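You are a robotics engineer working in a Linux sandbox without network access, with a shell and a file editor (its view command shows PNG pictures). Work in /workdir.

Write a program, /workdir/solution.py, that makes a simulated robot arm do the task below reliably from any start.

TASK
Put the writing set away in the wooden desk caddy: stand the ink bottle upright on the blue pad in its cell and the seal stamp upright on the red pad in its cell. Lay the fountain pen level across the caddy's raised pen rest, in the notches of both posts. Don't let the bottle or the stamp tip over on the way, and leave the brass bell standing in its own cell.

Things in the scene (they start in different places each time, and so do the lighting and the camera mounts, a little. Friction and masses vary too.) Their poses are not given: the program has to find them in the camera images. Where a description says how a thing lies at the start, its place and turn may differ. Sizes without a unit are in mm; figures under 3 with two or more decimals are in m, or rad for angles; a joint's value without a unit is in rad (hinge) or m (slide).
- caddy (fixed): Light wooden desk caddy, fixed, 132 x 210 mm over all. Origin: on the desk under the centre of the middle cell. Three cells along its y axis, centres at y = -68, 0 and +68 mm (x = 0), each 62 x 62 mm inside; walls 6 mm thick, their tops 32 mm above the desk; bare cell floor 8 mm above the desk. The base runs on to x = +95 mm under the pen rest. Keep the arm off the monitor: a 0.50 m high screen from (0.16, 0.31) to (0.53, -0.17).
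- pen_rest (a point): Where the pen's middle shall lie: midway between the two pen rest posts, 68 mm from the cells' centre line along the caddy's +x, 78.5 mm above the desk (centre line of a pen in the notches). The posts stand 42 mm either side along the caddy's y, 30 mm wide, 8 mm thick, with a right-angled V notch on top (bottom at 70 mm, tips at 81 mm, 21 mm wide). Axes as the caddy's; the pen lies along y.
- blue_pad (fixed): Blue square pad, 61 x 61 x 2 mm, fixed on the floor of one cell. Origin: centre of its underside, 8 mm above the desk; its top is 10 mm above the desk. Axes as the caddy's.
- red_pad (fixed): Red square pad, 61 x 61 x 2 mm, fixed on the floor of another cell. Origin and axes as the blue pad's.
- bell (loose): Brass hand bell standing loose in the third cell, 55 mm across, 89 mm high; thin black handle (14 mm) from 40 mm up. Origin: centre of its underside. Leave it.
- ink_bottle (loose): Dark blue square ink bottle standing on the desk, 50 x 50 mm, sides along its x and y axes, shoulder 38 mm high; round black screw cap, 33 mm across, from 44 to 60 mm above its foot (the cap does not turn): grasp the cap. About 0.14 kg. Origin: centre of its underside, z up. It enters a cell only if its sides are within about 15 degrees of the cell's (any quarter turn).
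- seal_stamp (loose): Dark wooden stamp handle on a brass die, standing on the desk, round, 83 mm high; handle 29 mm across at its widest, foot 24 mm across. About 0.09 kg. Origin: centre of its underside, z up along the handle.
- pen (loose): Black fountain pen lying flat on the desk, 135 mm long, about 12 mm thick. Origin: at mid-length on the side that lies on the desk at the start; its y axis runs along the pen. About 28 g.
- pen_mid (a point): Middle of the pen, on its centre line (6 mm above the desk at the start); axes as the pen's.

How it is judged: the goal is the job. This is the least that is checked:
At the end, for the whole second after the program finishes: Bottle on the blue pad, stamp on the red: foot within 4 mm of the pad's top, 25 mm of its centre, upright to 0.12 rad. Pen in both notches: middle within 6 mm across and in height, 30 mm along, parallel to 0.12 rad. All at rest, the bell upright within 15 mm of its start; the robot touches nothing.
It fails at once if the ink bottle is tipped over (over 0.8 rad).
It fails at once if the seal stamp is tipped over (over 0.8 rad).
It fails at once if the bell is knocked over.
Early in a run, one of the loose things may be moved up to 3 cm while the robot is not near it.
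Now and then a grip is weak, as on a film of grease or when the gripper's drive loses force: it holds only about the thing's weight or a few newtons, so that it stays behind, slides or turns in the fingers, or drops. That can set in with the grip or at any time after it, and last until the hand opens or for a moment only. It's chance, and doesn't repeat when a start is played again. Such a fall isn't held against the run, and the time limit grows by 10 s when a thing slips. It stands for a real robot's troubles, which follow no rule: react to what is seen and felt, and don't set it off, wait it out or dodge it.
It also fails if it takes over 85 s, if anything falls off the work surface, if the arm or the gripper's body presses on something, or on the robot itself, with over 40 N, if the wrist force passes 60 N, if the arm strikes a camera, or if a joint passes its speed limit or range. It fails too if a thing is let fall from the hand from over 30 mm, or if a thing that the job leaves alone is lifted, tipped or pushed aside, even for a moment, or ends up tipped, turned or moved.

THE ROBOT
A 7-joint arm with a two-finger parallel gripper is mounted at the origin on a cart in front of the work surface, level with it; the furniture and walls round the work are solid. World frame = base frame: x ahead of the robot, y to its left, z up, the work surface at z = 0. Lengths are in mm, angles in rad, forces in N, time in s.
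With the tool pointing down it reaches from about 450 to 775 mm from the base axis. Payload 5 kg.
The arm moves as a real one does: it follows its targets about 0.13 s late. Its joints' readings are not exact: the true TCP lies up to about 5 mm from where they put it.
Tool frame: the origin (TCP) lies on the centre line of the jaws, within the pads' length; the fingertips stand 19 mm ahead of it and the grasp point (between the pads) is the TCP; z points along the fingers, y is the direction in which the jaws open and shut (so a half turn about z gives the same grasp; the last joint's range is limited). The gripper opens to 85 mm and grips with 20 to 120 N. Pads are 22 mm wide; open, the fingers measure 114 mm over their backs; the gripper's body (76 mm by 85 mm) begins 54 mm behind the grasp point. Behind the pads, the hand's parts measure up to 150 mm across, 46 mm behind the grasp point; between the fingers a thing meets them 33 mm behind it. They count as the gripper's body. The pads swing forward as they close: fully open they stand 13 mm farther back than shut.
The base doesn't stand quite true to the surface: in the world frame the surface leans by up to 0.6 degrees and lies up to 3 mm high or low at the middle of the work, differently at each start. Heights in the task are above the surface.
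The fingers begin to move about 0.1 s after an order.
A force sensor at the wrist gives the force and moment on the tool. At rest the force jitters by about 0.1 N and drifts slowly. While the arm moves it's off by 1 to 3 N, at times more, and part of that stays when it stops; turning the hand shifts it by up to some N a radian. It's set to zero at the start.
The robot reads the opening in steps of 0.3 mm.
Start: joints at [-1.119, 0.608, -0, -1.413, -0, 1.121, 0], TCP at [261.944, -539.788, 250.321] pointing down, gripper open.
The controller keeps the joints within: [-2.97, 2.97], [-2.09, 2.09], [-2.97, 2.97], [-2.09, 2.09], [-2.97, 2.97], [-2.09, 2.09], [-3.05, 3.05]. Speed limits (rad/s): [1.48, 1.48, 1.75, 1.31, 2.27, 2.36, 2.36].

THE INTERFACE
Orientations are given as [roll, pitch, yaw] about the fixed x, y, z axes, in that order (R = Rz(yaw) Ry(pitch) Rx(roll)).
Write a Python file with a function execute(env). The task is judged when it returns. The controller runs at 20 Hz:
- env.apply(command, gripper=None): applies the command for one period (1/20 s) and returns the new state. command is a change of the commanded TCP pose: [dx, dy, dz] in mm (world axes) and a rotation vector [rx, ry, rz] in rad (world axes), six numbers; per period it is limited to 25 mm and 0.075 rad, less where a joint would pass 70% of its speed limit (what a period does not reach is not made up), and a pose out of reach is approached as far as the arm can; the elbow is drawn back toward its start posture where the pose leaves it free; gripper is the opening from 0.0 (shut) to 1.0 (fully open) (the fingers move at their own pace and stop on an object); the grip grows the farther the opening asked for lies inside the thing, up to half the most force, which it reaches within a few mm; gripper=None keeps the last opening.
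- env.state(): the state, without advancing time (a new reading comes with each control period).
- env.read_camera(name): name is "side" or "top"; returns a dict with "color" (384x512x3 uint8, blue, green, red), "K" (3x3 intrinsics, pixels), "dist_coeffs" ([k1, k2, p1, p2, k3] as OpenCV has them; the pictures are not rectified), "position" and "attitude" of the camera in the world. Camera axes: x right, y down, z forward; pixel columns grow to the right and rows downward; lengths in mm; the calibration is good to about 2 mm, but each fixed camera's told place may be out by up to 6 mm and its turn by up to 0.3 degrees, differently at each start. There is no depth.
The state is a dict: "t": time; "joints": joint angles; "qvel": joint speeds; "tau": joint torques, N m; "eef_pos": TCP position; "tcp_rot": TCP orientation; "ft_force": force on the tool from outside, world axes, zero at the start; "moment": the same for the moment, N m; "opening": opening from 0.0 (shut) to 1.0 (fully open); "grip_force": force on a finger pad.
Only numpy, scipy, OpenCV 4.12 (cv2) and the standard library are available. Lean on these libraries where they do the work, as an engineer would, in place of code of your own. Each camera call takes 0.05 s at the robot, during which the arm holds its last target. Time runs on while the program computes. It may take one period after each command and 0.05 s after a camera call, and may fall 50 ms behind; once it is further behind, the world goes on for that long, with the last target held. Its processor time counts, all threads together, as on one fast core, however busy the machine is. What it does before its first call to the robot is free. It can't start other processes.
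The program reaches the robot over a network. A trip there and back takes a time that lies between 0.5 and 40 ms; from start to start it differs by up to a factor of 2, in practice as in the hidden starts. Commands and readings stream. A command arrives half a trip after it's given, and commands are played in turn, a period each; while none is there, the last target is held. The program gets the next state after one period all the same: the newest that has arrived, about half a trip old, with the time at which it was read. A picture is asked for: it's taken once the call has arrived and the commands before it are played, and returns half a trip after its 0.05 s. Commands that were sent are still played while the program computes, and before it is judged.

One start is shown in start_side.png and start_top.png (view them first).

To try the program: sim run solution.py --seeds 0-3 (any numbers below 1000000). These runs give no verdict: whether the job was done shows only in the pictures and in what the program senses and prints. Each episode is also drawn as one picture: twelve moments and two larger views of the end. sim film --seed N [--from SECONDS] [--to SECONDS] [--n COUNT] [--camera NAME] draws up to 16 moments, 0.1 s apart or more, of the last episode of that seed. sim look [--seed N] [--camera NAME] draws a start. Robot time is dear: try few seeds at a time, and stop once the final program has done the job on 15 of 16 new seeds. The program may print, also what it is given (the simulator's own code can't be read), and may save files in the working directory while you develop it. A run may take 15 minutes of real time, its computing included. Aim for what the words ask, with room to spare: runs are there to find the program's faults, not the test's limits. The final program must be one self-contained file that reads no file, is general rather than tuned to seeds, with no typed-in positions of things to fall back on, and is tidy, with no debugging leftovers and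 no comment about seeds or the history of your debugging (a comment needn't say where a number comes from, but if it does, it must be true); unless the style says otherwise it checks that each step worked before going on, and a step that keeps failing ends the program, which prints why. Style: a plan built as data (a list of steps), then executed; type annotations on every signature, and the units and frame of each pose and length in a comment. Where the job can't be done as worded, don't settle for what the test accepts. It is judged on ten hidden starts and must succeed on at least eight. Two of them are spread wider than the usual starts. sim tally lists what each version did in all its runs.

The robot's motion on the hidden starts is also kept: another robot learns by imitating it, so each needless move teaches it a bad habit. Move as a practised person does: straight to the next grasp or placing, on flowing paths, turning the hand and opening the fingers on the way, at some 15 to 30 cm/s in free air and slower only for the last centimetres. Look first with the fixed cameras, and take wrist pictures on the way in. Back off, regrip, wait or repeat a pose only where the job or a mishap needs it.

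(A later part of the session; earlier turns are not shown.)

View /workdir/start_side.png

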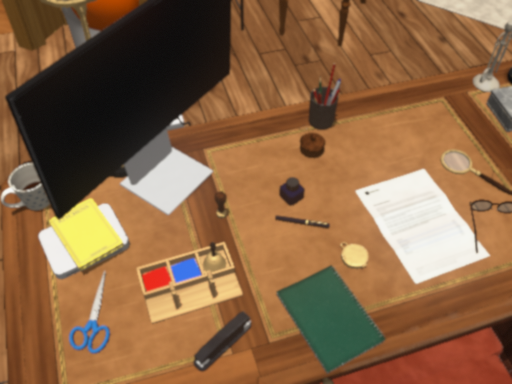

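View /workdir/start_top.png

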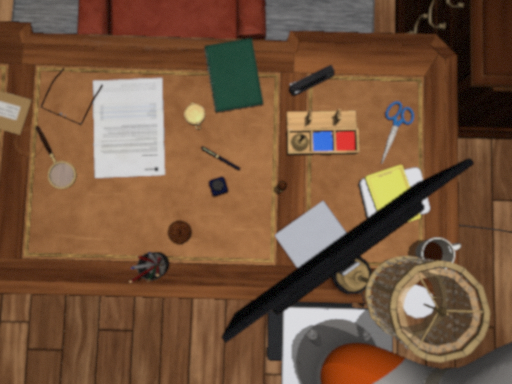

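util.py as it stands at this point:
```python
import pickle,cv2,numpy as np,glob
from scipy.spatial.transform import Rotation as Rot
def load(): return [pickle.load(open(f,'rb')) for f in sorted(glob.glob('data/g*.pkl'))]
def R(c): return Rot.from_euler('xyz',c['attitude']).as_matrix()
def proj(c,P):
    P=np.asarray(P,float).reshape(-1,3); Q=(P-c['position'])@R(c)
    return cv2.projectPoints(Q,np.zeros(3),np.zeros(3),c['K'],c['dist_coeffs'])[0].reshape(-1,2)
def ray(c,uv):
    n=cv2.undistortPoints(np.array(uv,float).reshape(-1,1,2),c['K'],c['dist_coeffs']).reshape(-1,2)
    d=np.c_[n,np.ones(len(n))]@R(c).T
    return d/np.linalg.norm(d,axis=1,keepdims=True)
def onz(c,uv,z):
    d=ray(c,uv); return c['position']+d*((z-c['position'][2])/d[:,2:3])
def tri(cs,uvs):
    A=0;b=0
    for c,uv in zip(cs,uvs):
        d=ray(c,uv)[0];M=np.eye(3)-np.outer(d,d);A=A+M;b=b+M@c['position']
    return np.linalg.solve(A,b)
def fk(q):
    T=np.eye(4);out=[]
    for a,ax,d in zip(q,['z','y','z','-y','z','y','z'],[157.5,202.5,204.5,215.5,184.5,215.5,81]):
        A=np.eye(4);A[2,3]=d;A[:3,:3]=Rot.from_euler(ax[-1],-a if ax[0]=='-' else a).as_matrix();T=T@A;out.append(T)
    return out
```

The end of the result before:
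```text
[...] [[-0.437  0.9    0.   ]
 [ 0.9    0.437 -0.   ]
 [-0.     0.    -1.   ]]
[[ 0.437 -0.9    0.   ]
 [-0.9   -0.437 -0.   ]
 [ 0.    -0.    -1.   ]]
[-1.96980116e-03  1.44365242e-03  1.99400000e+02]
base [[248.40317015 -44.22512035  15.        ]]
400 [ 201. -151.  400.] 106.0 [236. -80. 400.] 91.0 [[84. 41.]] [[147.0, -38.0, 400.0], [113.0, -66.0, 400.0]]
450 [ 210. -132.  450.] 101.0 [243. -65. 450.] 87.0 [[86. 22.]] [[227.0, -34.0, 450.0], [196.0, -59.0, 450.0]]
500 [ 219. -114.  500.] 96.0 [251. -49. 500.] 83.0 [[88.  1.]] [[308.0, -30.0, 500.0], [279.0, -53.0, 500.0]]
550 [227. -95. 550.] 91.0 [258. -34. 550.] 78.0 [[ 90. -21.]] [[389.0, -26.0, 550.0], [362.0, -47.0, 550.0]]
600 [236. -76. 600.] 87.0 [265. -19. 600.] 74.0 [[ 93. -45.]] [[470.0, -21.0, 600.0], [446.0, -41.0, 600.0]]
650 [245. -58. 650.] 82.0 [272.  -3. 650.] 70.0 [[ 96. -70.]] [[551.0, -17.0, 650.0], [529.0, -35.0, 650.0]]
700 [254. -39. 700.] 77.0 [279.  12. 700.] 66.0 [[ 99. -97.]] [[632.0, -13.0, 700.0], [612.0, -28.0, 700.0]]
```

```bash
cd /workdir; mkdir -p ex; cat > exlib.txt <<'E'
import numpy as np, cv2, pickle, os
from scipy.spatial.transform import Rotation as Rot
from scipy.interpolate import CubicSpline
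class A:
    def __init__(s,env):
        s.env=env; s.s=env.state(); s.p=np.r_[s.s['eef_pos'],s.s['tcp_rot'][2]]; s.log=[]; s.pics=[]
    def step(s,p,g=None):
        d=p-s.p; s.s=s.env.apply([d[0],d[1],d[2],0,0,d[3]],g); s.p=p.copy(); s.log.append((s.p,g,s.s))
    def go(s,pts,v=200,g=None,stop=None):
        P=np.array([s.p]+list(pts),float); L=np.r_[0,np.cumsum(np.linalg.norm(np.diff(P,axis=0)*[1,1,1,200],axis=1)+1e-3)]
        c=CubicSpline(L,P,bc_type='natural'); n=max(6,int(L[-1]/v*20*1.3))
        for u in np.arange(1,n+1)/n:
            s.step(c(L[-1]*(3*u*u-2*u**3)),g)
            if stop and stop(): return False
        return True
    def wait(s,n,g=None):
        for _ in range(n): s.step(s.p,g)
    def snap(s):
        s.pics.append(dict(s=s.s,side=s.env.read_camera('side'),top=s.env.read_camera('top')))
    def save(s,n): pickle.dump((s.log,s.pics),open('ex/%s.pkl'%n,'wb'))
E
cat exlib.txt > e1.py; cat >> e1.py <<'E'
def pol(r,a,z,y): return [r*np.cos(a),r*np.sin(a),z,y]
def execute(env):
    a=A(env); a.snap()
    def stop():
        return abs(a.s['tau'][0])>12
    ok=a.go([pol(660,-.85,340,-.85),pol(690,-.5,360,-.5),pol(690,-.2,360,-.2),pol(650,.15,330,0.1),pol(620,.5,250,.4)],v=170,stop=stop)
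    print(ok,a.s['t'],a.s['eef_pos'],a.s['joints'])
    a.wait(10); a.snap()
    if ok:
        a.go([[600,260,110,0.4]],g=.55); a.wait(10); a.snap()
        for y in (-.2,-.8,-1.4):
            a.go([[600,260,110,y]]); a.wait(8); a.snap()
    a.save('e1')
E
sim run e1.py --seeds 0; python3 -c "
import pickle,numpy as np
np.set_printoptions(precision=2,suppress=True,linewidth=200)
L,P=pickle.load(open('ex/e1.pkl','rb'))
for p,g,s in L[::5]: print('%.2f'%s['t'],p.round(),s['eef_pos']-p[:3],s['joints'],s['tau'][:3],s['ft_force'])
"
```

```text
seed 0: stopped at 4.80 s: the arm or the gripper's body pressed on something with over 40 N (arm upper2 on lamp_left_c6) (4.8 s)
  peaks (forces smoothed over 0.04 s; joint_speed as a share of its limit): {'wrist_N': 0.51, 'joint_speed': 0.19}
seed 0 drawn, picture: /workdir/pics/film_17_0.png
1 run
Traceback (most recent call last):
  File "<string>", line 4, in <module>
    L,P=pickle.load(open('ex/e1.pkl','rb'))
                    ~~~~^^^^^^^^^^^^^^^^^^
FileNotFoundError: [Errno 2] No such file or directory: 'ex/e1.pkl'
```

View /workdir/pics/film_17_0.png

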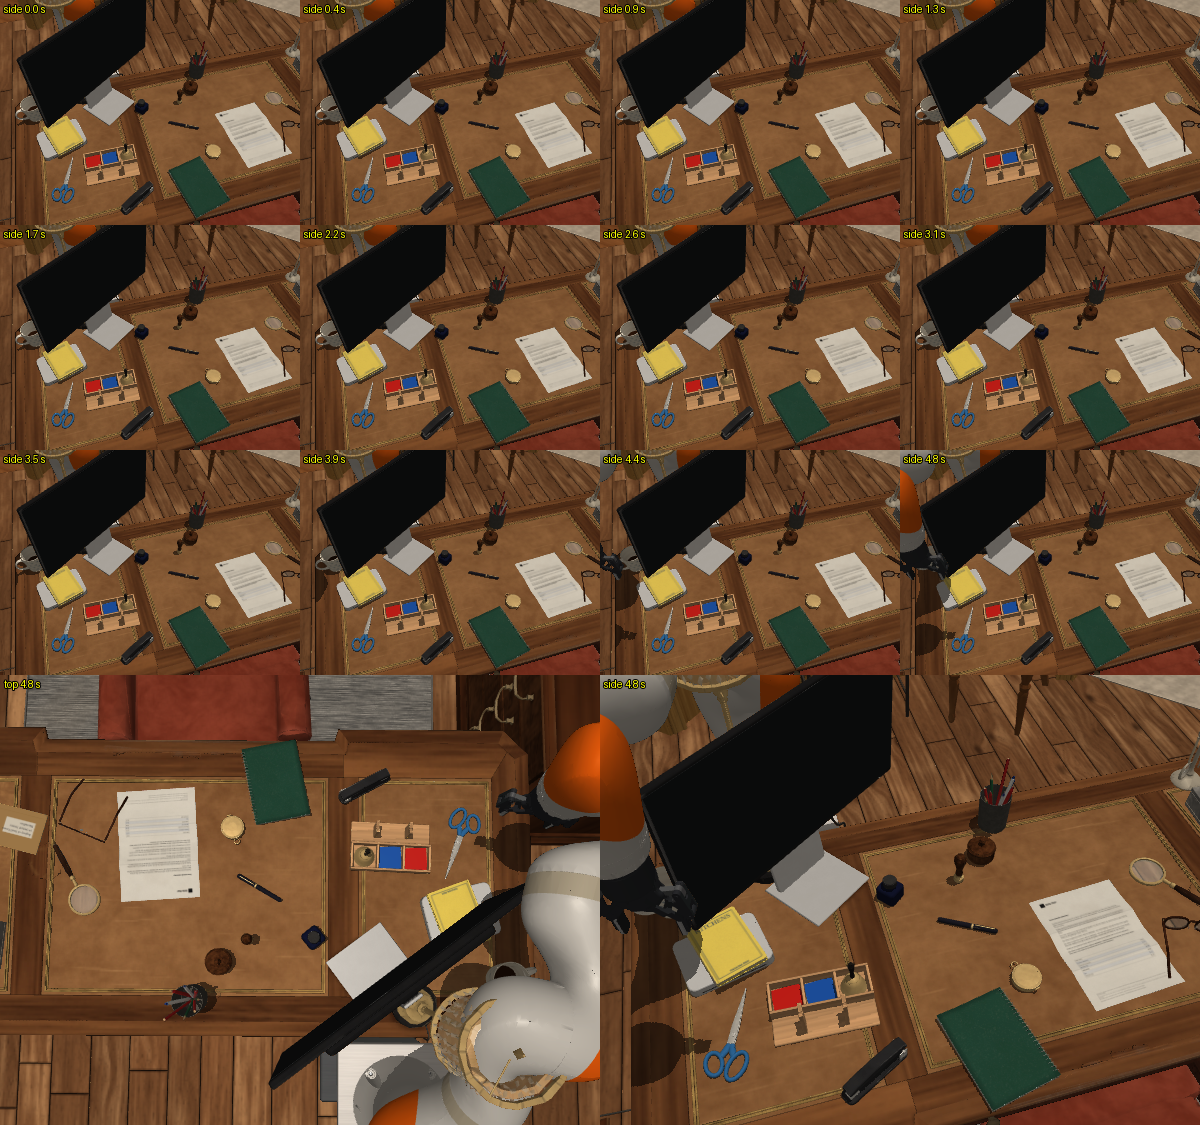

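```bash
cd /workdir; sim film --seed 0 --from 3.3 --to 4.8 --n 6 --camera top
```

```text
picture: /workdir/pics/part_0_0.png
```

View /workdir/pics/part_0_0.png

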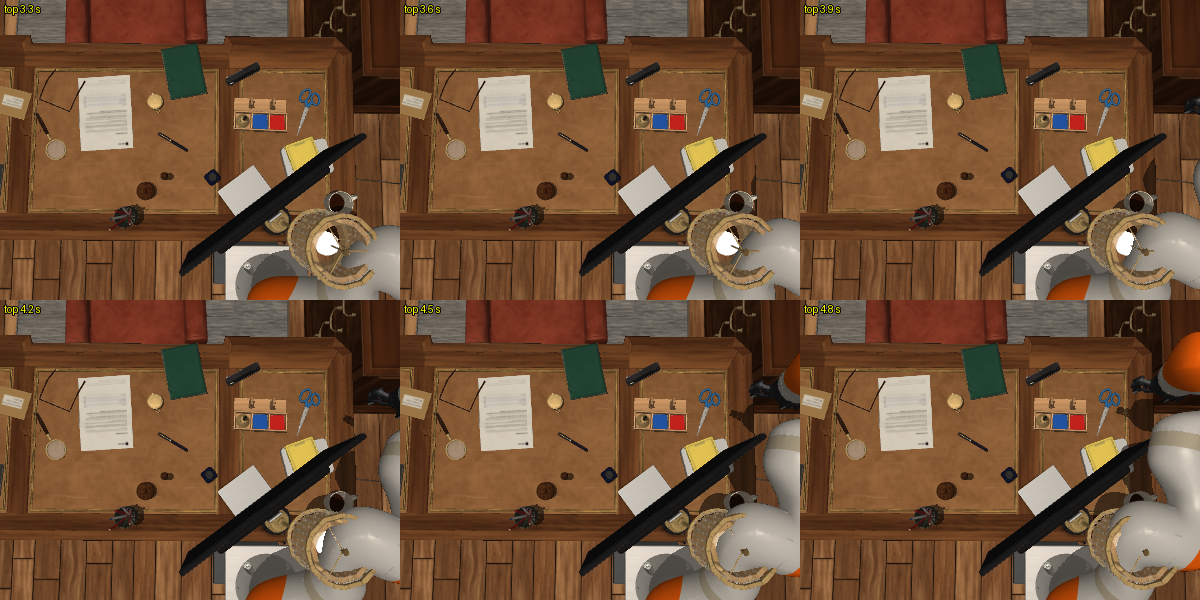

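```bash
cd /workdir; python3 - <<'E'
s=open('exlib.txt').read()
s=s.replace("s.log=[]; s.pics=[]","s.f=open('ex/%s.pkl'%name,'wb')").replace("def __init__(s,env):","def __init__(s,env,name):")
s=s.replace("s.log.append((s.p,g,s.s))","pickle.dump(('l',s.p,g,s.s),s.f); s.f.flush()")
s=s.replace("s.pics.append(dict(s=s.s,side=s.env.read_camera('side'),top=s.env.read_camera('top')))","pickle.dump(('p',dict(s=s.s,side=s.env.read_camera('side'),top=s.env.read_camera('top'))),s.f); s.f.flush()")
s=s[:s.index("    def save")]+"def pol(r,a,z,y): return [r*np.cos(a),r*np.sin(a),z,y]\n"
open('exlib.txt','w').write(s)
E
cat >> util.py <<'E'
def rd(n):
    L=[];P=[];f=open(n,'rb')
    while True:
        try: r=pickle.load(f)
        except EOFError: return L,P
        (L.append(r[1:]) if r[0]=='l' else P.append(r[1]))
np.set_printoptions(precision=2,suppress=True,linewidth=220)
E
cat exlib.txt > e1.py; cat >> e1.py <<'E'
def execute(env):
    a=A(env,'e1'); a.snap()
    a.go([pol(500,-1.05,480,-1.),pol(440,-.7,640,-.7),pol(430,-.2,670,-.2),pol(440,.3,640,0.3),pol(540,.5,420,.4),pol(620,.5,250,.4)],v=280)
    a.wait(30); a.snap()
    a.go([[600,260,110,0.4]],g=.55); a.wait(10); a.snap()
    for y in (-.4,-1.2,-2.0):
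        a.go([[600,260,110,y]]); a.wait(20); a.snap()
    a.go([[600,260,110,2.0]]); a.wait(40); a.snap()
    a.go([[600,260,110,3.0]]); a.wait(40); a.snap()
E
sim run e1.py --seeds 0; python3 -c "
from util import *
L,P=rd('ex/e1.pkl')
for p,g,s in L[::8]: print('%.2f'%s['t'],p.round(1),s['eef_pos']-p[:3],s['joints'],fk(s['joints'])[3][:3,3].round(),s['ft_force'])
"
```

```text
seed 0: ran (28.32 s)
  peaks (forces smoothed over 0.04 s; joint_speed as a share of its limit): {'wrist_N': 1.49, 'joint_speed': 0.45}
seed 0 drawn, picture: /workdir/pics/film_18_0.png
1 run
0.16 [ 261.9 -539.7  250.6   -1.1] [ 0.02 -0.09 -0.23] [-1.12  0.61 -0.   -1.41 -0.    1.12 -0.  ] [ 105. -216.  705.] [-0.11  0.03 -0.24]
0.56 [ 259.  -532.7  268.    -1.1] [ 1.33 -3.2  -8.07] [-1.12  0.59  0.   -1.42 -0.    1.13 -0.  ] [ 102. -210.  709.] [-0.49  0.24 -0.99]
0.96 [ 252.2 -515.3  310.7   -1.1] [  2.45  -6.45 -15.69] [-1.12  0.52  0.   -1.43 -0.    1.19 -0.01] [  91. -188.  724.] [-0.6  -0.34 -0.76]
1.36 [ 244.8 -487.9  374.2   -1.1] [  2.15  -9.76 -21.87] [-1.12  0.42  0.01 -1.43 -0.    1.29 -0.03] [  75. -154.  743.] [-0.39  1.22 -1.16]
1.76 [ 245.  -449.1  453.    -1. ] [ -1.24 -13.79 -26.09] [-1.1   0.31  0.02 -1.4  -0.01  1.44 -0.04] [  57. -113.  760.] [-0.67  0.38 -1.19]
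2.16 [ 266.2 -394.6  539.    -0.9] [ -8.99 -19.24 -27.33] [-1.05  0.21  0.05 -1.31 -0.01  1.62 -0.04] [ 44. -76. 771.] [-1.19  0.03 -0.69]
2.56 [ 311.6 -321.8  615.5   -0.8] [-15.72 -25.19 -22.22] [-0.95  0.16  0.11 -1.16 -0.02  1.82 -0.01] [ 40. -56. 774.] [-0.81 -0.15  0.65]
2.96 [ 368.1 -230.6  658.6   -0.6] [-17.49 -30.91  -9.81] [-0.79  0.17  0.19 -1.01 -0.03  1.97  0.03] [ 49. -49. 774.] [-1.08 -0.17  0.87]
3.36 [ 413.6 -122.5  669.    -0.3] [-11.59 -36.07  -1.72] [-0.59  0.18  0.28 -0.95 -0.05  2.02  0.06] [ 62. -41. 773.] [-0.97 -1.51 -0.48]
3.76 [425.5  -1.8 671.6   0. ] [ -0.03 -38.94  -0.36] [-0.37  0.17  0.37 -0.95 -0.07  2.03  0.05] [ 68. -26. 774.] [-0.25 -0.69  0.92]
4.16 [420.2 110.6 650.6   0.3] [  1.89 -33.54  10.85] [-0.15  0.17  0.43 -0.98 -0.08  2.    0.05] [ 70. -11. 774.] [-1.38 -2.22  0.02]
4.56 [429.9 190.6 577.7   0.4] [ -4.49 -22.26  27.59] [ 0.03  0.19  0.45 -1.11 -0.09  1.86  0.09] [ 80.   2. 772.] [-1.2   0.81 -0.48]
4.96 [455.2 239.6 478.5   0.4] [ -8.46 -13.25  32.06] [ 0.15  0.26  0.43 -1.27 -0.11  1.63  0.16] [107.  16. 766.] [-1.73 -0.59  0.27]
5.36 [485.4 267.7 388.5   0.4] [-9.37 -7.46 26.77] [ 0.24  0.37  0.37 -1.36 -0.13  1.43  0.2 ] [149.  36. 751.] [-1.59 -0.48  0.13]
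5.76 [512.9 283.5 320.6   0.4] [-8.14 -4.23 19.67] [ 0.3   0.49  0.31 -1.38 -0.15  1.29  0.21] [190.  58. 730.] [-1.58 -1.08 -0.41]
6.16 [533.1 292.6 274.6   0.4] [-5.59 -2.42 12.62] [ 0.34  0.59  0.25 -1.36 -0.15  1.21  0.21] [220.  77. 709.] [-1.98 -0.53 -0.22]
6.56 [543.2 296.9 251.9   0.4] [-2.25 -0.94  4.91] [ 0.37  0.65  0.21 -1.34 -0.14  1.16  0.19] [236.  91. 695.] [-2.28 -1.36 -0.7 ]
6.96 [544.1 297.2 250.    0.4] [-0.03 -0.01  0.03] [ 0.39  0.66  0.18 -1.34 -0.12  1.15  0.18] [238.  97. 692.] [-1.96 -0.52 -0.26]
7.36 [544.1 297.2 250.    0.4] [-0.01  0.01 -0.01] [ 0.4   0.66  0.16 -1.34 -0.1   1.15  0.17] [236. 100. 693.] [-1.84 -0.61 -0.35]
7.76 [544.1 297.2 250.    0.4] [-0.01  0.01 -0.01] [ 0.42  0.66  0.13 -1.34 -0.09  1.15  0.16] [234. 104. 693.] [-1.79 -0.42 -0.35]
8.16 [544.1 297.2 250.    0.4] [-0.01  0.   -0.01] [ 0.43  0.65  0.11 -1.34 -0.08  1.15  0.15] [233. 106. 693.] [-1.76 -0.54 -0.23]
8.68 [559.9 286.8 210.6   0.4] [-8.    5.58 20.44] [ 0.43  0.68  0.1  -1.34 -0.07  1.12  0.13] [241. 110. 686.] [-1.58 -1.08  0.42]
9.07 [591.3 265.8 131.9   0.4] [-9.15  6.3  23.34] [ 0.39  0.81  0.07 -1.32 -0.06  1.01  0.08] [282. 117. 649.] [-1.56 -1.45 -0.18]
9.47 [600.  260.  110.    0.4] [-0.48  0.2   0.82] [ 0.37  0.9   0.06 -1.29 -0.06  0.95  0.04] [305. 120. 623.] [-1.26 -1.21 -0.54]
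9.99 [600.  260.  110.    0.4] [-0.    0.01  0.  ] [ 0.38  0.9   0.05 -1.29 -0.05  0.95  0.04] [305. 122. 622.] [-1.7  -1.09 -0.11]
10.39 [600.  260.  110.    0.1] [-0.03 -0.03 -0.05] [ 0.41  0.9  -0.   -1.29  0.    0.95  0.21] [301. 130. 622.] [-1.55 -0.1  -0.75]
10.79 [600.  260.  110.   -0.4] [-0.04  0.01 -0.04] [ 0.46  0.9  -0.09 -1.29  0.09  0.95  0.6 ] [294. 147. 622.] [-2.13 -1.03  0.15]
11.19 [600.  260.  110.   -0.4] [-0.    0.01 -0.  ] [ 0.47  0.9  -0.11 -1.29  0.11  0.96  0.74] [292. 150. 621.] [-1.43 -0.07 -0.42]
11.59 [600.  260.  110.   -0.4] [-0.01  0.01 -0.01] [ 0.47  0.9  -0.1  -1.29  0.09  0.95  0.75] [294. 147. 622.] [-1.44 -0.1  -0.31]
12.11 [600.  260.  110.   -0.4] [ 0. -0.  0.] [ 0.46  0.9  -0.08 -1.29  0.08  0.95  0.76] [295. 145. 622.] [-1.26 -0.24 -0.55]
12.51 [600.  260.  110.   -0.7] [-0.01 -0.03 -0.02] [ 0.48  0.9  -0.11 -1.29  0.11  0.96  0.94] [292. 151. 621.] [-0.91  1.06 -0.48]
12.91 [600.  260.  110.   -1.2] [-0.03  0.01 -0.03] [ 0.52  0.9  -0.19 -1.29  0.18  0.96  1.34] [286. 164. 620.] [-0.37 -0.09 -0.35]
13.31 [600.  260.  110.   -1.2] [-0.02  0.01 -0.02] [ 0.52  0.9  -0.19 -1.29  0.19  0.96  1.49] [286. 165. 619.] [-0.24 -0.2  -0.31]
13.71 [600.  260.  110.   -1.2] [-0.   -0.   -0.01] [ 0.51  0.9  -0.17 -1.29  0.16  0.96  1.51] [288. 160. 620.] [-0.49 -0.16 -0.03]
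14.22 [600.  260.  110.   -1.2] [ 0.   -0.01  0.  ] [ 0.49  0.9  -0.14 -1.29  0.13  0.96  1.53] [290. 155. 621.] [-0.52  0.14 -0.11]
14.62 [600.  260.  110.   -1.5] [-0.02 -0.02 -0.02] [ 0.51  0.9  -0.17 -1.29  0.16  0.96  1.71] [288. 160. 620.] [-0.06 -0.36 -0.37]
15.03 [600. 260. 110.  -2.] [-0.03  0.01 -0.03] [ 0.55  0.91 -0.23 -1.29  0.23  0.97  2.11] [283. 172. 618.] [ 0.22 -0.58 -0.42]
15.43 [600. 260. 110.  -2.] [-0.01  0.   -0.02] [ 0.54  0.91 -0.23 -1.29  0.22  0.96  2.27] [283. 172. 618.] [ 0.8  -0.69 -0.18]
15.82 [600. 260. 110.  -2.] [-0.01 -0.   -0.01] [ 0.53  0.91 -0.2  -1.29  0.19  0.96  2.29] [286. 166. 619.] [ 0.6  -0.67 -0.49]
16.34 [600. 260. 110.  -2.] [ 0.   -0.01  0.  ] [ 0.51  0.9  -0.17 -1.29  0.16  0.96  2.31] [288. 160. 620.] [ 0.67 -0.68 -0.45]
16.74 [600.  260.  110.   -1.9] [-0.01  0.01 -0.01] [ 0.49  0.9  -0.14 -1.29  0.13  0.96  2.28] [291. 155. 621.] [ 0.53 -0.15 -0.23]
17.14 [600.  260.  110.   -1.7] [-0.02 -0.   -0.02] [ 0.46  0.9  -0.08 -1.29  0.08  0.95  2.15] [295. 145. 622.] [0.64 0.29 0.16]
17.54 [600.  260.  110.   -1.4] [-0.02 -0.   -0.03] [ 0.42  0.9  -0.01 -1.29  0.01  0.95  1.92] [300. 133. 622.] [ 0.29  0.52 -0.8 ]
17.94 [600. 260. 110.  -1.] [-0.03 -0.   -0.04] [ 0.37  0.9   0.06 -1.29 -0.06  0.95  1.62] [306. 119. 622.] [-0.06  0.57  0.45]
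18.34 [600.  260.  110.   -0.6] [-0.03 -0.01 -0.04] [ 0.33  0.9   0.14 -1.29 -0.13  0.96  1.26] [312. 106. 621.] [-0.82 -0.18  0.19]
18.74 [600.  260.  110.   -0.2] [-0.02 -0.   -0.02] [ 0.28  0.91  0.21 -1.29 -0.2   0.96  0.85] [318.  93. 619.] [-1.27 -0.31  0.57]
19.14 [600.  260.  110.    0.3] [-0.02 -0.   -0.03] [ 0.25  0.91  0.28 -1.29 -0.27  0.97  0.43] [323.  81. 616.] [-1.95 -0.95 -0.09]
19.54 [600.  260.  110.    0.7] [-0.02 -0.01 -0.02] [ 0.22  0.92  0.33 -1.29 -0.32  0.98  0.01] [327.  72. 614.] [-1.42 -1.11  0.16]
19.94 [600.  260.  110.    1.1] [-0.01  0.   -0.01] [ 0.19  0.93  0.37 -1.29 -0.36  0.98 -0.39] [330.  65. 612.] [-1.93 -1.71 -0.23]
20.34 [600.  260.  110.    1.5] [-0.01  0.   -0.01] [ 0.18  0.93  0.39 -1.29 -0.38  0.99 -0.75] [332.  61. 610.] [-1.25 -2.42 -0.22]
20.74 [600.  260.  110.    1.8] [-0.02  0.05 -0.01] [ 0.18  0.93  0.4  -1.29 -0.38  0.99 -1.05] [332.  60. 610.] [-1.61 -2.34 -0.46]
21.14 [600.  260.  110.    1.9] [-0.   -0.01 -0.01] [ 0.19  0.93  0.38 -1.29 -0.37  0.99 -1.27] [331.  62. 611.] [-0.72 -1.82  0.07]
21.54 [600. 260. 110.   2.] [-0.02  0.   -0.02] [ 0.21  0.92  0.35 -1.29 -0.33  0.98 -1.38] [328.  69. 613.] [-0.76 -1.99 -0.26]
21.94 [600. 260. 110.   2.] [-0.02  0.02 -0.02] [ 0.23  0.92  0.3  -1.29 -0.29  0.97 -1.42] [324.  77. 615.] [-0.49 -1.93 -0.47]
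22.34 [600. 260. 110.   2.] [-0.02  0.01 -0.01] [ 0.26  0.91  0.26 -1.29 -0.25  0.97 -1.44] [321.  85. 617.] [-0.32 -1.86 -0.52]
22.74 [600. 260. 110.   2.] [-0.01  0.01 -0.01] [ 0.28  0.91  0.22 -1.29 -0.21  0.96 -1.46] [318.  92. 619.] [-0.44 -2.06 -0.43]
23.14 [600. 260. 110.   2.] [-0.    0.01 -0.  ] [ 0.3   0.9   0.19 -1.29 -0.18  0.96 -1.48] [316.  97. 620.] [-0.44 -1.87 -0.6 ]
23.66 [600. 260. 110.   2.] [-0.    0.01  0.  ] [ 0.32  0.9   0.16 -1.29 -0.15  0.96 -1.5 ] [313. 103. 620.] [-0.53 -2.   -0.49]
24.06 [600.  260.  110.    2.3] [-0.02  0.02 -0.01] [ 0.31  0.9   0.17 -1.29 -0.17  0.96 -1.65] [314. 100. 620.] [-0.78 -2.21 -1.  ]
24.46 [600.  260.  110.    2.7] [-0.03  0.01 -0.03] [ 0.27  0.91  0.24 -1.29 -0.23  0.97 -2.03] [319.  89. 618.] [-0.73 -2.43 -0.38]
24.86 [600. 260. 110.   3.] [-0.   -0.01 -0.01] [ 0.25  0.91  0.28 -1.29 -0.27  0.97 -2.37] [322.  81. 616.] [ 0.78 -1.88 -0.3 ]
25.26 [600. 260. 110.   3.] [-0.01 -0.   -0.01] [ 0.26  0.91  0.25 -1.29 -0.24  0.97 -2.44] [320.  86. 618.] [ 0.51 -1.95 -0.49]
25.66 [600. 260. 110.   3.] [-0.01  0.   -0.01] [ 0.28  0.91  0.21 -1.29 -0.2   0.96 -2.47] [317.  93. 619.] [ 0.58 -1.85 -0.43]
26.06 [600. 260. 110.   3.] [-0.02  0.01 -0.02] [ 0.3   0.9   0.18 -1.29 -0.18  0.96 -2.48] [315.  98. 620.] [ 0.47 -2.06  0.04]
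26.46 [600. 260. 110.   3.] [-0.01  0.01 -0.  ] [ 0.32  0.9   0.16 -1.29 -0.15  0.96 -2.5 ] [313. 103. 620.] [ 0.41 -1.95 -0.08]
26.86 [600. 260. 110.   3.] [-0.  0. -0.] [ 0.33  0.9   0.13 -1.29 -0.13  0.96 -2.51] [311. 107. 621.] [ 0.4  -2.09 -0.22]
```

```bash
cd /workdir; cat >> exlib.txt <<'E'
def entry(a,y=.4):
    a.go([pol(500,-1.05,480,-1.),pol(440,-.7,640,-.7),pol(430,-.2,670,-.2),pol(440,.3,640,0.3),pol(540,.5,420,y),pol(620,.5,250,y)],v=350)
E
cat exlib.txt > e2.py; cat >> e2.py <<'E'
def execute(env):
    a=A(env,'e2')
    entry(a)
    a.go([[620,220,150,0]],g=.5); a.wait(10)
    for y in np.arange(220,-120,-1.5):
        a.step(np.array([min(650,620+(220-y)),y,np.interp(y,[20,70],[75,150]),0]))
        if y%30<1.5: a.snap()
E
sim run e2.py --seeds 1; python3 -c "
from util import *
L,P=rd('ex/e2.pkl')
for p,g,s in L[120:-8:6]+L[-8:]: print('%.2f'%s['t'],p.round(1),s['eef_pos']-p[:3],s['joints'],fk(s['joints'])[3][:3,3].round(),s['tau'][:4])
"
```

```text
seed 1: stopped at 13.42 s: the arm or the gripper's body pressed on something with over 40 N (arm forearm on monitor_c0) (13.42 s)
  peaks (forces smoothed over 0.04 s; joint_speed as a share of its limit): {'wrist_N': 1.49, 'joint_speed': 0.46}
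seed 1 drawn, picture: /workdir/pics/film_19_1.png
1 run
6.05 [609.1 231.1 164.3   0.1] [-11.65  12.06  15.5 ] [ 0.32  0.79  0.11 -1.3  -0.09  1.06  0.32] [283.  93. 656.] [  0.77 -67.01   2.27  23.51]
6.35 [620. 220. 150.   0.] [-2.09  1.97  2.6 ] [ 0.3   0.85  0.07 -1.27 -0.06  1.03  0.37] [300.  93. 639.] [  3.37 -74.6    2.7   22.12]
6.65 [620. 220. 150.   0.] [-0.03  0.01  0.02] [ 0.3   0.85  0.06 -1.26 -0.06  1.03  0.37] [301.  95. 637.] [ -0.11 -67.83   0.47  22.75]
6.95 [623. 217. 150.   0.] [-2.63  2.59 -0.  ] [ 0.31  0.85  0.06 -1.26 -0.05  1.03  0.37] [301.  96. 637.] [ -3.05 -65.98  -0.44  24.27]
7.38 [632. 208. 150.   0.] [-2.82  2.82 -0.01] [ 0.3   0.86  0.05 -1.24 -0.04  1.04  0.35] [305.  93. 633.] [ -2.73 -66.89  -0.83  24.2 ]
7.67 [641. 199. 150.   0.] [-3.8   3.82  0.01] [ 0.28  0.87  0.04 -1.22 -0.04  1.05  0.33] [309.  90. 630.] [ -0.23 -68.81   0.05  23.15]
7.97 [650. 190. 150.   0.] [-3.82  3.82  0.  ] [ 0.27  0.89  0.04 -1.19 -0.03  1.06  0.31] [314.  87. 625.] [ -0.19 -69.49  -0.03  23.3 ]
8.28 [650. 181. 150.   0.] [-0.06  3.82 -0.01] [ 0.26  0.89  0.03 -1.19 -0.03  1.06  0.29] [315.  83. 625.] [ -0.14 -69.89  -0.11  23.09]
8.69 [650. 172. 150.   0.] [0.   3.79 0.  ] [ 0.25  0.88  0.03 -1.2  -0.03  1.06  0.28] [315.  80. 626.] [ -0.29 -69.49  -0.22  23.15]
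8.99 [650. 163. 150.   0.] [0.   3.82 0.  ] [ 0.24  0.88  0.03 -1.21 -0.02  1.05  0.26] [314.  76. 628.] [ -0.16 -69.18  -0.26  23.12]
9.29 [650. 154. 150.   0.] [-0.    3.82  0.  ] [ 0.23  0.87  0.02 -1.22 -0.02  1.05  0.25] [314.  72. 630.] [ -0.16 -68.94  -0.31  23.07]
9.72 [650. 145. 150.   0.] [-0.01  3.63 -0.  ] [ 0.21  0.87  0.02 -1.23 -0.02  1.05  0.24] [314.  68. 631.] [ -0.78 -68.87  -0.54  22.89]
10.02 [650. 136. 150.   0.] [0.01 3.81 0.01] [ 0.2   0.87  0.02 -1.24 -0.02  1.04  0.22] [313.  64. 632.] [ -0.15 -68.5   -0.41  22.96]
10.32 [650. 127. 150.   0.] [0.01 3.82 0.  ] [ 0.19  0.86  0.02 -1.24 -0.01  1.04  0.21] [313.  60. 634.] [ -0.14 -68.27  -0.44  22.92]
10.73 [650. 118. 150.   0.] [0.   2.84 0.  ] [ 0.18  0.86  0.01 -1.25 -0.01  1.03  0.19] [313.  56. 635.] [ -2.24 -68.47  -1.12  22.52]
11.03 [650. 109. 150.   0.] [ 0.    3.81 -0.  ] [ 0.16  0.85  0.01 -1.26 -0.01  1.03  0.18] [312.  52. 636.] [ -0.14 -67.9   -0.51  22.82]
11.33 [650. 100. 150.   0.] [0.   3.82 0.  ] [ 0.15  0.85  0.01 -1.26 -0.01  1.03  0.16] [312.  48. 637.] [ -0.12 -67.73  -0.53  22.79]
11.63 [650.  91. 150.   0.] [-0.    3.83 -0.  ] [ 0.14  0.85  0.01 -1.27 -0.01  1.03  0.15] [312.  44. 638.] [ -0.1  -67.57  -0.56  22.75]
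12.06 [650.  82. 150.   0.] [0.   3.78 0.  ] [ 0.13  0.85  0.01 -1.27 -0.01  1.02  0.14] [312.  40. 639.] [ -0.23 -67.46  -0.6   22.71]
12.36 [650.  73. 150.   0.] [0.   3.82 0.  ] [ 0.11  0.84  0.01 -1.28 -0.01  1.02  0.12] [311.  36. 639.] [ -0.09 -67.3   -0.59  22.69]
12.66 [650.  64. 141.   0.] [0.06 3.83 5.39] [ 0.1   0.85  0.01 -1.28 -0.    1.01  0.11] [313.  32. 639.] [ -0.08 -66.04  -0.6   22.32]
13.03 [650.   56.5 129.8   0. ] [0.05 3.38 5.07] [ 0.09  0.86  0.   -1.29 -0.    0.99  0.09] [317.  28. 634.] [ -1.49 -65.46  -0.98  21.66]
13.07 [650.   55.  127.5   0. ] [0.05 3.64 5.44] [ 0.09  0.86  0.   -1.29 -0.    0.99  0.09] [318.  28. 634.] [ -0.75 -66.52  -0.78  21.97]
13.12 [650.   53.5 125.2   0. ] [0.04 3.74 5.61] [ 0.09  0.86  0.   -1.29 -0.    0.98  0.09] [318.  27. 633.] [ -0.38 -67.1   -0.69  22.08]
13.18 [650.  52. 123.   0.] [0.02 3.79 5.68] [ 0.08  0.87  0.   -1.29 -0.    0.98  0.09] [319.  27. 632.] [ -0.2  -67.37  -0.66  22.09]
13.22 [650.   50.5 120.8   0. ] [0.02 3.81 5.71] [ 0.08  0.87  0.   -1.3  -0.    0.98  0.09] [320.  26. 631.] [ -0.13 -67.53  -0.65  22.05]
13.28 [650.   49.  118.5   0. ] [0.01 3.82 5.72] [ 0.08  0.87  0.   -1.3  -0.    0.97  0.08] [321.  25. 630.] [ -0.1  -67.63  -0.64  22.02]
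13.32 [650.   47.5 116.2   0. ] [0.02 3.81 5.73] [ 0.08  0.88  0.   -1.3  -0.    0.97  0.08] [322.  25. 629.] [ -0.08 -67.69  -0.64  21.96]
13.38 [650.  46. 114.   0.] [0.01 3.82 5.73] [ 0.07  0.88  0.   -1.3  -0.    0.96  0.08] [322.  24. 628.] [ -0.31 -67.48  -0.6   21.84]
```

```bash
cd /workdir; cat >> util.py <<'E'
def jac(q):
    T=fk(q); p=T[-1][:3,3]+T[-1][:3,2]*199.4
    ax=np.array([t[:3,2] if i%2==0 else t[:3,1]*(-1 if i==3 else 1) for i,t in enumerate(T)])
    return np.vstack([np.cross(ax,p-np.array([t[:3,3] for t in T])).T/1000,ax.T])
Q0=np.array([-1.119, 0.608, -0, -1.413, -0, 1.121, 0])
E
cat > ns.py <<'E'
from util import *
L,P=rd('ex/e1.pkl')
A=[];b=[];ts=[]
for i in range(0,len(L)-4,4):
    s0,s1=L[i][2],L[i+4][2]
    q=(s0['joints']+s1['joints'])/2
    n=np.linalg.svd(jac(q))[2][-1]; n*=np.sign(n[2])
    A.append(n*(Q0-q)*4); b.append(n@(s1['joints']-s0['joints'])); ts.append(s0['t'])
A=np.array(A);b=np.array(b)
np.set_printoptions(precision=4)
for cols in ([0,1,2,3,4,5,6],[2],[2,4],[1,2,3]):
    x=np.linalg.lstsq(A[:,cols],b,rcond=None)[0]; print(cols,x,np.std(A[:,cols]@x-b),np.std(b))
E
python3 ns.py; python3 -c "
from util import *
D=load()
# monitor: average rectified view on the plane z=500, axes along/across the screen
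a=np.array([160,310.]);u=np.array([370,-480.]);Ln=np.linalg.norm(u);u/=Ln;n=np.array([-u[1],u[0]])
S,N=np.meshgrid(np.arange(-40,660,.5),np.arange(-90,70,.5))
P=np.dstack([a[0]+S*u[0]+N*n[0],a[1]+S*u[1]+N*n[1],S*0+500])
o=[]
for cam in ('top','side'):
  acc=0
  for d in D:
    c=d[cam][0];m=proj(c,P).reshape(*S.shape,2).astype(np.float32)
    acc=acc+cv2.remap(c['color'],m,None,cv2.INTER_LINEAR)/16
  im=(255*np.clip(acc/120,0,1)**.7).astype(np.uint8)
  for k in (140,180,220): im[k,::8]=(0,255,0)
  im[::8,80]=(0,255,0); im[::8,int(80+2*Ln)]=(0,255,0)
  o.append(im)
cv2.imwrite('pics/a.png',np.vstack(o))
"
```

View /workdir/pics/a.png

View /workdir/pics/film_19_1.png

```text
[0, 1, 2, 3, 4, 5, 6] [-0.      0.0036  0.0278 -0.      0.0234  0.0053 -0.0002] 0.0014337669590518932 0.022087957582319583
[2] [0.0404] 0.006218045369808723 0.022087957582319583
[2, 4] [0.0277 0.0242] 0.0014478737223543828 0.022087957582319583
[1, 2, 3] [ 0.1002  0.0356 -0.    ] 0.001566639473053167 0.022087957582319583
```

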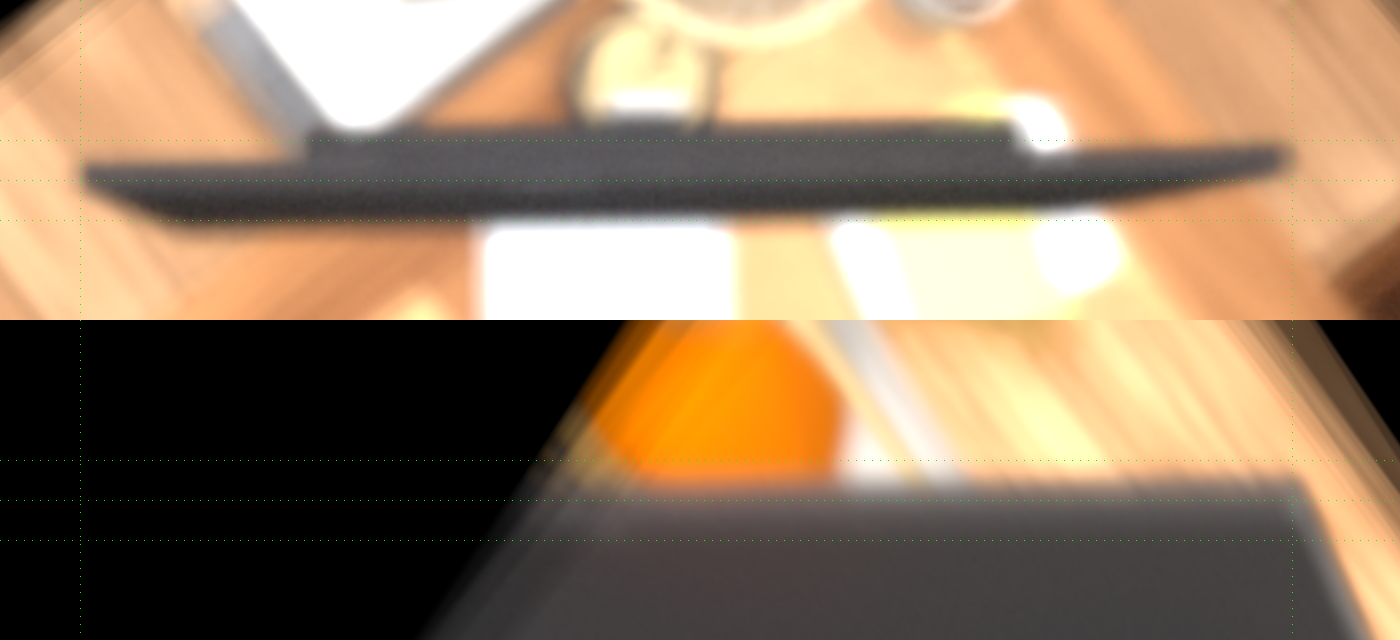

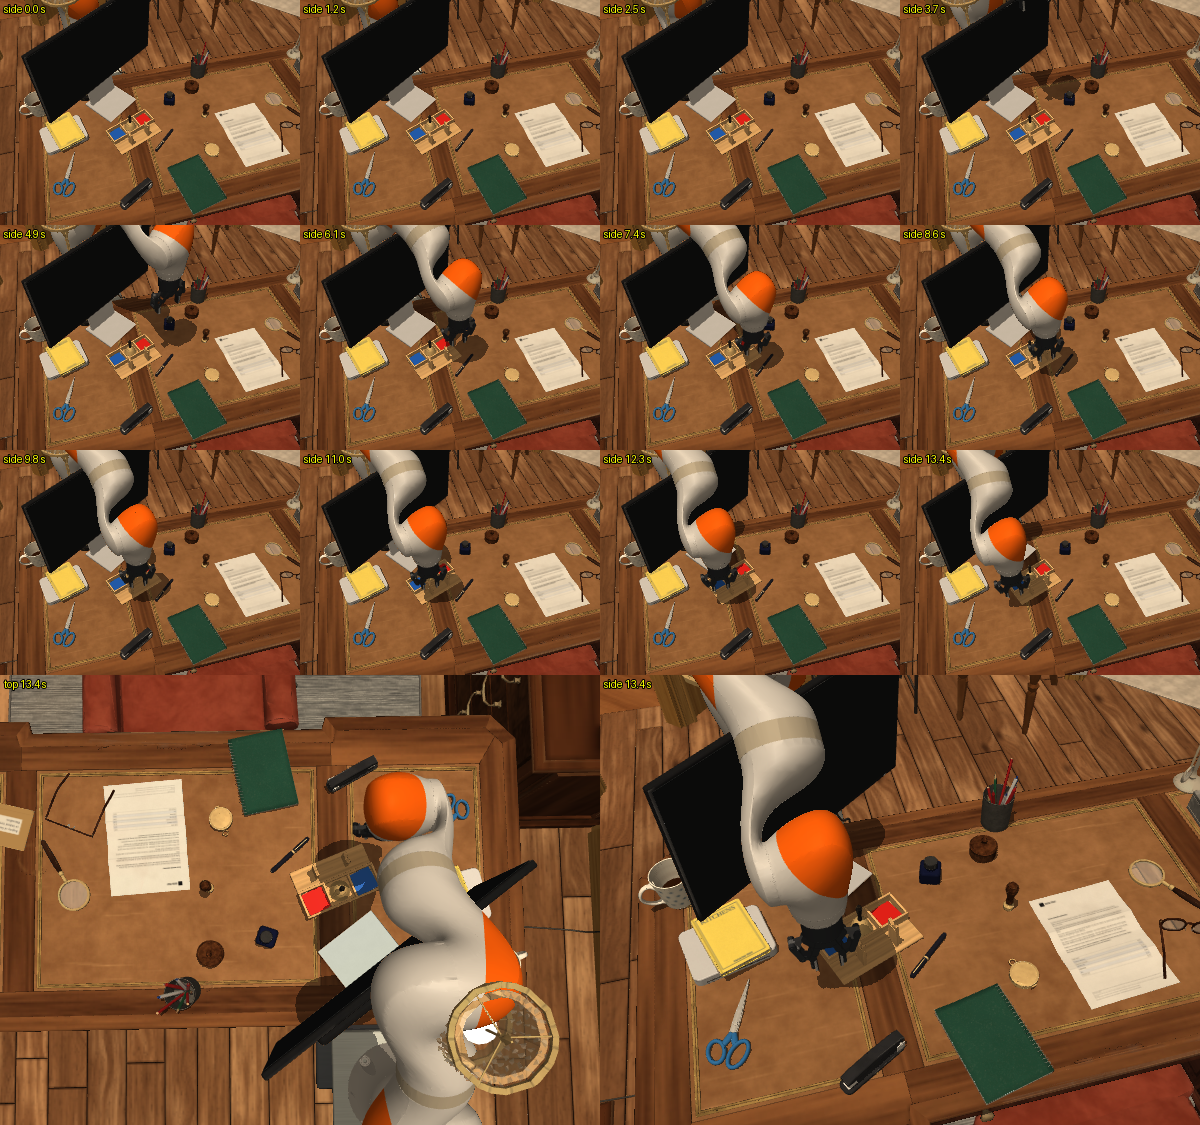

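```bash
cd /workdir; cat > arm.py <<'E'
from util import *
from scipy.interpolate import CubicSpline
def tcp(q):
    T=fk(q)[-1]; return T[:3,3]+T[:3,2]*199.4, T[:3,:3]@np.diag([-1,-1,1])
def ikstep(q,p,Rm,k=0.026,it=3):
    for i in range(it):
        p0,R0=tcp(q); e=np.r_[(p-p0)/1000,Rot.from_matrix(Rm@R0.T).as_rotvec()]
        J=jac(q);Ji=np.linalg.pinv(J); dq=Ji@e
        if i==0: dq+=(np.eye(7)-Ji@J)@(-k*q*[0,0,1,0,1,0,0])
        q=q+dq*min(1,.3/np.abs(dq).max().clip(1e-9))
    return q
def down(y): return Rot.from_euler('xyz',[np.pi,0,y]).as_matrix()
# spheres: link index, (lateral +y at q=0, along), radius
SPH=[(2,0,35,75),(2,23,85,62),(2,48,125,58),(2,56,175,62),(2,45,215,75),(2,0,215,75),
     (3,-46,10,78),(3,-52,60,62),(3,-34,120,67),(3,0,184,75),(4,0,33,75),(1,0,180,75),(1,20,130,67),(1,40,90,67)]
def spheres(q):
    T=fk(q); return np.array([T[l][:3,3]+T[l][:3,1]*a+T[l][:3,2]*b for l,a,b,r in SPH]),np.array([s[3] for s in SPH])
MA=np.array([160,310.]);MU=np.array([370,-480.]);ML=np.linalg.norm(MU);MU/=ML;MN=np.array([-MU[1],MU[0]])
def dmon(P):
    s=(P[:,:2]-MA)@MU; n=(P[:,:2]-MA)@MN+3+8*s/600
    return np.linalg.norm(np.c_[np.abs(s-ML/2)-ML/2,np.abs(n)-7,P[:,2]-502].clip(0),axis=1)
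def axis_pts(q):
    T=fk(q); u=np.linspace(0,1,41)[:,None]
    return T[1][:3,3]*(1-u)+T[3][:3,3]*u, T[3][:3,3]*(1-u)+T[5][:3,3]*u
if __name__=='__main__':
    L,P=rd('ex/e1.pkl'); q=Q0.copy(); err=[]
    for i,(p,g,s) in enumerate(L[:-3]):
        q=ikstep(q,p[:3],down(p[3])); err.append(q-L[i+3][2]['joints'])
    print('model err',np.abs(err).max(0))
    L,P=rd('ex/e2.pkl'); q=L[-1][2]['joints']; c,r=spheres(q)
    print('monitor: spheres',dmon(c)-r,'axis',[dmon(a).min() for a in axis_pts(q)])
    print('lamp', np.c_[np.linalg.norm(c[:,:2]-[248,-44],axis=1)-r,c[:,2]].T)
    pol=lambda r,a,z,y:[r*np.cos(a),r*np.sin(a),z,y]
    Pp=np.array([[261.9,-539.8,250.3,-1.119],pol(660,-.85,340,-.85),pol(690,-.5,360,-.5),pol(690,-.2,360,-.2),pol(650,.15,330,0.1),pol(620,.5,250,.4)])
    Ls=np.r_[0,np.cumsum(np.linalg.norm(np.diff(Pp,axis=0)*[1,1,1,200],axis=1))];c=CubicSpline(Ls,Pp,bc_type='natural');n=int(Ls[-1]/170*26);q=Q0.copy()
    for i in range(1,n):
        u=i/n;p=c(Ls[-1]*(3*u*u-2*u**3));q=ikstep(q,p[:3],down(p[3]))
        if i==int((4.8-.11-.13)*20):break
    print(p,q);c,r=spheres(q);print(np.c_[c,np.linalg.norm(c[:,:2]-[248,-44],axis=1)-r]); a=axis_pts(q)[0]; d=np.linalg.norm(a[:,:2]-[248,-44],axis=1);print(d.min(),a[d.argmin()])
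E
python3 arm.py
```

```text
model err [0.02 0.01 0.02 0.01 0.01 0.01 0.03]
monitor: spheres [ 74.12  50.46  36.16  42.25  51.2   54.82  52.06  31.51  -6.21   9.75  30.32 112.3  141.94 157.09] axis [np.float64(112.1190215359695), np.float64(68.4998250702375)]
lamp [[ 11.26  25.86  52.64  65.57  58.02  25.43  11.04  67.07 113.19 163.83 190.52  47.5   98.83 135.49]
 [512.9  544.89 570.51 602.45 627.96 627.81 622.29 593.77 559.63 523.25 504.15 474.91 442.99 417.46]]
[ 664.74 -198.53  361.01   -0.29] [-0.34  0.78  0.12 -0.84 -0.08  1.53  0.03]
[[ 158.44  -56.19  530.59   15.39]
 [ 197.33  -45.74  568.1   -11.3 ]
 [ 230.12  -31.03  598.66  -35.91]
 [ 265.22  -35.05  634.93  -42.59]
 [ 288.9   -55.04  662.51  -32.64]
 [ 277.52  -98.41  658.8   -13.1 ]
 [ 275.88 -145.37  654.91   27.14]
 [ 322.73 -163.66  652.2    79.07]
 [ 385.32 -161.3   651.02  113.6 ]
 [ 455.82 -144.53  650.99  155.86]
 [ 488.22 -152.91  649.5   188.75]
 [ 119.08  -42.23  488.21   53.93]
 [  92.69  -11.65  452.59   91.65]
 [  72.91   16.59  424.1   118.28]]
41.473578166425966 [236.17 -83.75 614.28]
```

```bash
cd /workdir; cat > feas.py <<'E'
from arm import *
def eq(p,Rm):
    q=np.array([.4,.9,0,-1.3,0,.95,0.])
    for i in range(25): q=ikstep(q,p,Rm,k=.8,it=2)
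    return q
def lean(az,t): return Rot.from_rotvec(t*np.array([-np.sin(az),np.cos(az),0])).as_matrix()@down(0)
def cl(p,az,t):
    q=eq(np.array(p,float),lean(az,t)); c,r=spheres(q); a=np.vstack(axis_pts(q))
    return (dmon(c)-r).min(), dmon(a).min()-68, (np.linalg.norm(c[:,:2]-[248,-44],axis=1)-r)[:10].min(), np.linalg.norm(tcp(q)[0]-p)
for p in ([645,-50,76],[680,-20,76],[590,20,76],[640,50,76],[600,150,76],[740,0,90],[715,20,90],[680,100,90],[420,200,64],[400,300,64],[480,180,14],[520,300,14],[700,300,14]):
    print(p,'vertical %d/%d/%d'%cl(p,0,0)[:3])
    for t in (.3,.5,.7):
        print('   ',t,'  '.join('%3d: %3d/%3d/%3d'%(a,*cl(p,np.radians(a),t)[:3]) for a in (0,30,60,90,120,150)))
E
python3 feas.py
```

```text
[645, -50, 76] vertical -34/-42/-11
    0.3   0: -49/-55/-31   30: -41/-37/-14   60: -19/-19/  3   90: -20/-11/ 18  120: -20/-17/ 20  150: -41/-38/ -6
    0.5   0: -75/-68/-40   30: -78/-68/-12   60: -47/-55/ 17   90: -33/-21/ 44  120: -10/ -3/ 63  150: -34/-34/ 30
    0.7   0: -72/-68/-43   30: -59/-68/-11   60: -58/-68/ 29   90: -58/-54/ 68  120: -53/-36/109  150: -27/-24/ 92
[680, -20, 76] vertical -45/-32/-14
    0.3   0: -75/-68/-30   30: -66/-64/-12   60: -42/-43/  5   90: -25/-17/ 19  120: -14/ -6/ 25  150: -23/-20/ 15
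    0.5   0: -78/-68/-35   30: -62/-68/-10   60: -58/-68/ 18   90: -51/-45/ 44  120: -25/-11/ 61  150: -18/-14/ 48
    0.7   0: -78/-68/-35   30: -58/-68/ -5   60: -57/-68/ 28   90: -58/-68/ 66  120: -57/-45/103  150: -37/-18/100
[590, 20, 76] vertical -31/-29/-6
    0.3   0: -35/-26/ -7   30: -16/-11/ 10   60:  -7/  0/ 30   90:  -5/  1/ 44  120:  -7/ -8/ 36  150: -36/-29/  8
    0.5   0: -55/-47/-17   30: -41/-48/ 12   60: -36/-29/ 44   90: -13/ -3/ 73  120:  -1/  0/ 98  150: -31/-28/ 81
    0.7   0: -78/-68/-23   30: -58/-68/ 15   60: -58/-68/ 56   90: -46/-37/ 97  120: -33/-21/144  150: -24/-26/145
[640, 50, 76] vertical -25/-13/7
    0.3   0: -44/-38/ -8   30: -36/-40/ 10   60: -31/-26/ 29   90: -13/ -5/ 45  120:   0/  6/ 53  150:  -7/ -6/ 31
    0.5   0: -75/-68/-14   30: -58/-68/ 13   60: -58/-68/ 43   90: -42/-34/ 69  120: -15/ -3/ 90  150:  -5/ -5/ 88
    0.7   0: -69/-68/-14   30: -58/-68/ 15   60: -55/-68/ 54   90: -58/-66/ 91  120: -46/-36/130  150: -34/-19/143
[600, 150, 76] vertical -1/7/37
    0.3   0: -25/-28/ 20   30: -33/-33/ 40   60: -25/-24/ 60   90:  -8/ -5/ 77  120:  12/ 15/ 87  150:   8/  9/ 78
    0.5   0: -54/-68/ 14   30: -58/-68/ 43   60: -58/-65/ 73   90: -38/-34/100  120:  -8/ -2/122  150:   5/  2/131
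    0.7   0: -58/-68/ 11   30: -50/-68/ 46   60: -53/-68/ 83   90: -58/-68/120  120: -32/-29/157  150: -28/-19/190
[740, 0, 90] vertical -47/-41/-20
    0.3   0: -78/-68/-29   30: -65/-68/-15   60: -61/-68/  0   90: -47/-61/ 13  120: -31/-24/ 19  150: -16/ -9/ 11
    0.5   0: -78/-68/-30   30: -58/-68/ -9   60: -58/-68/  8   90: -58/-68/ 35  120: -47/-37/ 50  150: -11/ -1/ 42
    0.7   0: -78/-68/-30   30: -58/-68/ -1   60: -57/-68/ 19   90: -54/-68/ 54  120: -58/-61/ 85  150: -47/-28/ 89
[715, 20, 90] vertical -27/-26/-11
    0.3   0: -78/-68/-23   30: -66/-68/ -6   60: -60/-68/ 10   90: -44/-43/ 23  120: -20/-11/ 29  150: -12/ -3/ 22
    0.5   0: -73/-68/-24   30: -58/-68/ -3   60: -58/-68/ 21   90: -58/-68/ 46  120: -37/-26/ 62  150:  -3/  2/ 56
    0.7   0: -73/-68/-25   30: -58/-68/  4   60: -53/-68/ 29   90: -56/-68/ 66  120: -58/-52/ 98  150: -42/-24/105
[680, 100, 90] vertical -6/-3/13
    0.3   0: -66/-68/  0   30: -54/-68/ 18   60: -53/-63/ 36   90: -39/-35/ 50  120: -13/ -6/ 57  150:   7/ 12/ 52
    0.5   0: -58/-68/  0   30: -57/-68/ 21   60: -57/-68/ 48   90: -58/-62/ 72  120: -31/-22/ 90  150:   0/  9/ 91
    0.7   0: -58/-68/ -4   30: -54/-68/ 26   60: -46/-68/ 52   90: -57/-68/ 91  120: -51/-47/124  150: -36/-24/144
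[420, 200, 64] vertical -33/-27/39
    0.3   0:  -6/ -4/ 39   30:   3/  5/ 72   60:   7/  6/100   90:  -3/ -3/123  120: -29/-22/141  150: -49/-44/144
    0.5   0:  -4/  0/ 42   30:   7/  2/ 77   60:  13/  8/112   90:   7/  2/145  120: -25/-29/179  150: -73/-67/210
    0.7   0: -20/-25/ 33   30: -36/-41/ 78   60: -26/-32/122   90:   1/ -4/165  120: -28/-43/213  150: -60/-64/269
[400, 300, 64] vertical -9/-5/98
    0.3   0:  11/ 13/ 81   30:  22/ 19/103   60:  22/ 17/126   90:  14/  7/147  120:  -7/ -9/163  150: -35/-29/173
    0.5   0:   5/ -4/ 68   30:  -8/-18/103   60:  -2/-12/136   90:  20/  5/167  120:  -6/-20/195  150: -54/-51/223
    0.7   0: -34/-45/ 60   30: -52/-64/104   60: -39/-56/146   90: -15/-26/184  120: -16/-17/221  150:  -8/ -5/272
[480, 180, 14] vertical -21/-16/52
    0.3   0: -10/ -6/ 37   30:  -7/ -9/ 62   60:  -5/ -6/ 87   90:   4/  3/109  120:  -4/ -6/126  150: -15/-21/128
    0.5   0: -34/-40/ 28   30: -47/-50/ 64   60: -41/-43/100   90: -22/-24/135  120:  -7/-13/170  150: -30/-38/190
    0.7   0: -54/-68/ 22   30: -58/-68/ 67   60: -58/-68/111   90: -46/-56/155  120: -16/-33/206  150: -45/-43/249
[520, 300, 14] vertical -1/-8/87
    0.3   0: -46/-54/ 66   30: -54/-63/ 88   60: -50/-58/110   90: -36/-43/128  120: -16/-22/142  150:   0/ -3/146
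    0.5   0: -58/-68/ 59   30: -57/-68/ 91   60: -58/-68/121   90: -48/-68/149  120: -39/-41/174  150:  -8/-18/195
    0.7   0: -50/-68/ 55   30: -47/-68/ 93   60: -51/-68/129   90: -55/-68/165  120: -34/-66/201  150: -20/ -6/242
[700, 300, 14] vertical -56/-68/64
    0.3   0: -46/-68/ 56   30: -45/-68/ 69   60: -46/-68/ 81   90: -46/-68/ 94  120: -53/-68/103  150: -58/-68/102
    0.5   0: -47/-68/ 50   30: -45/-68/ 70   60: -47/-68/ 89   90: -48/-68/105  120: -53/-68/127  150: -58/-68/135
    0.7   0: -49/-68/ 44   30: -45/-68/ 72   60: -46/-68/ 97   90: -47/-68/118  120: -54/-68/146  150: -53/-68/173
```

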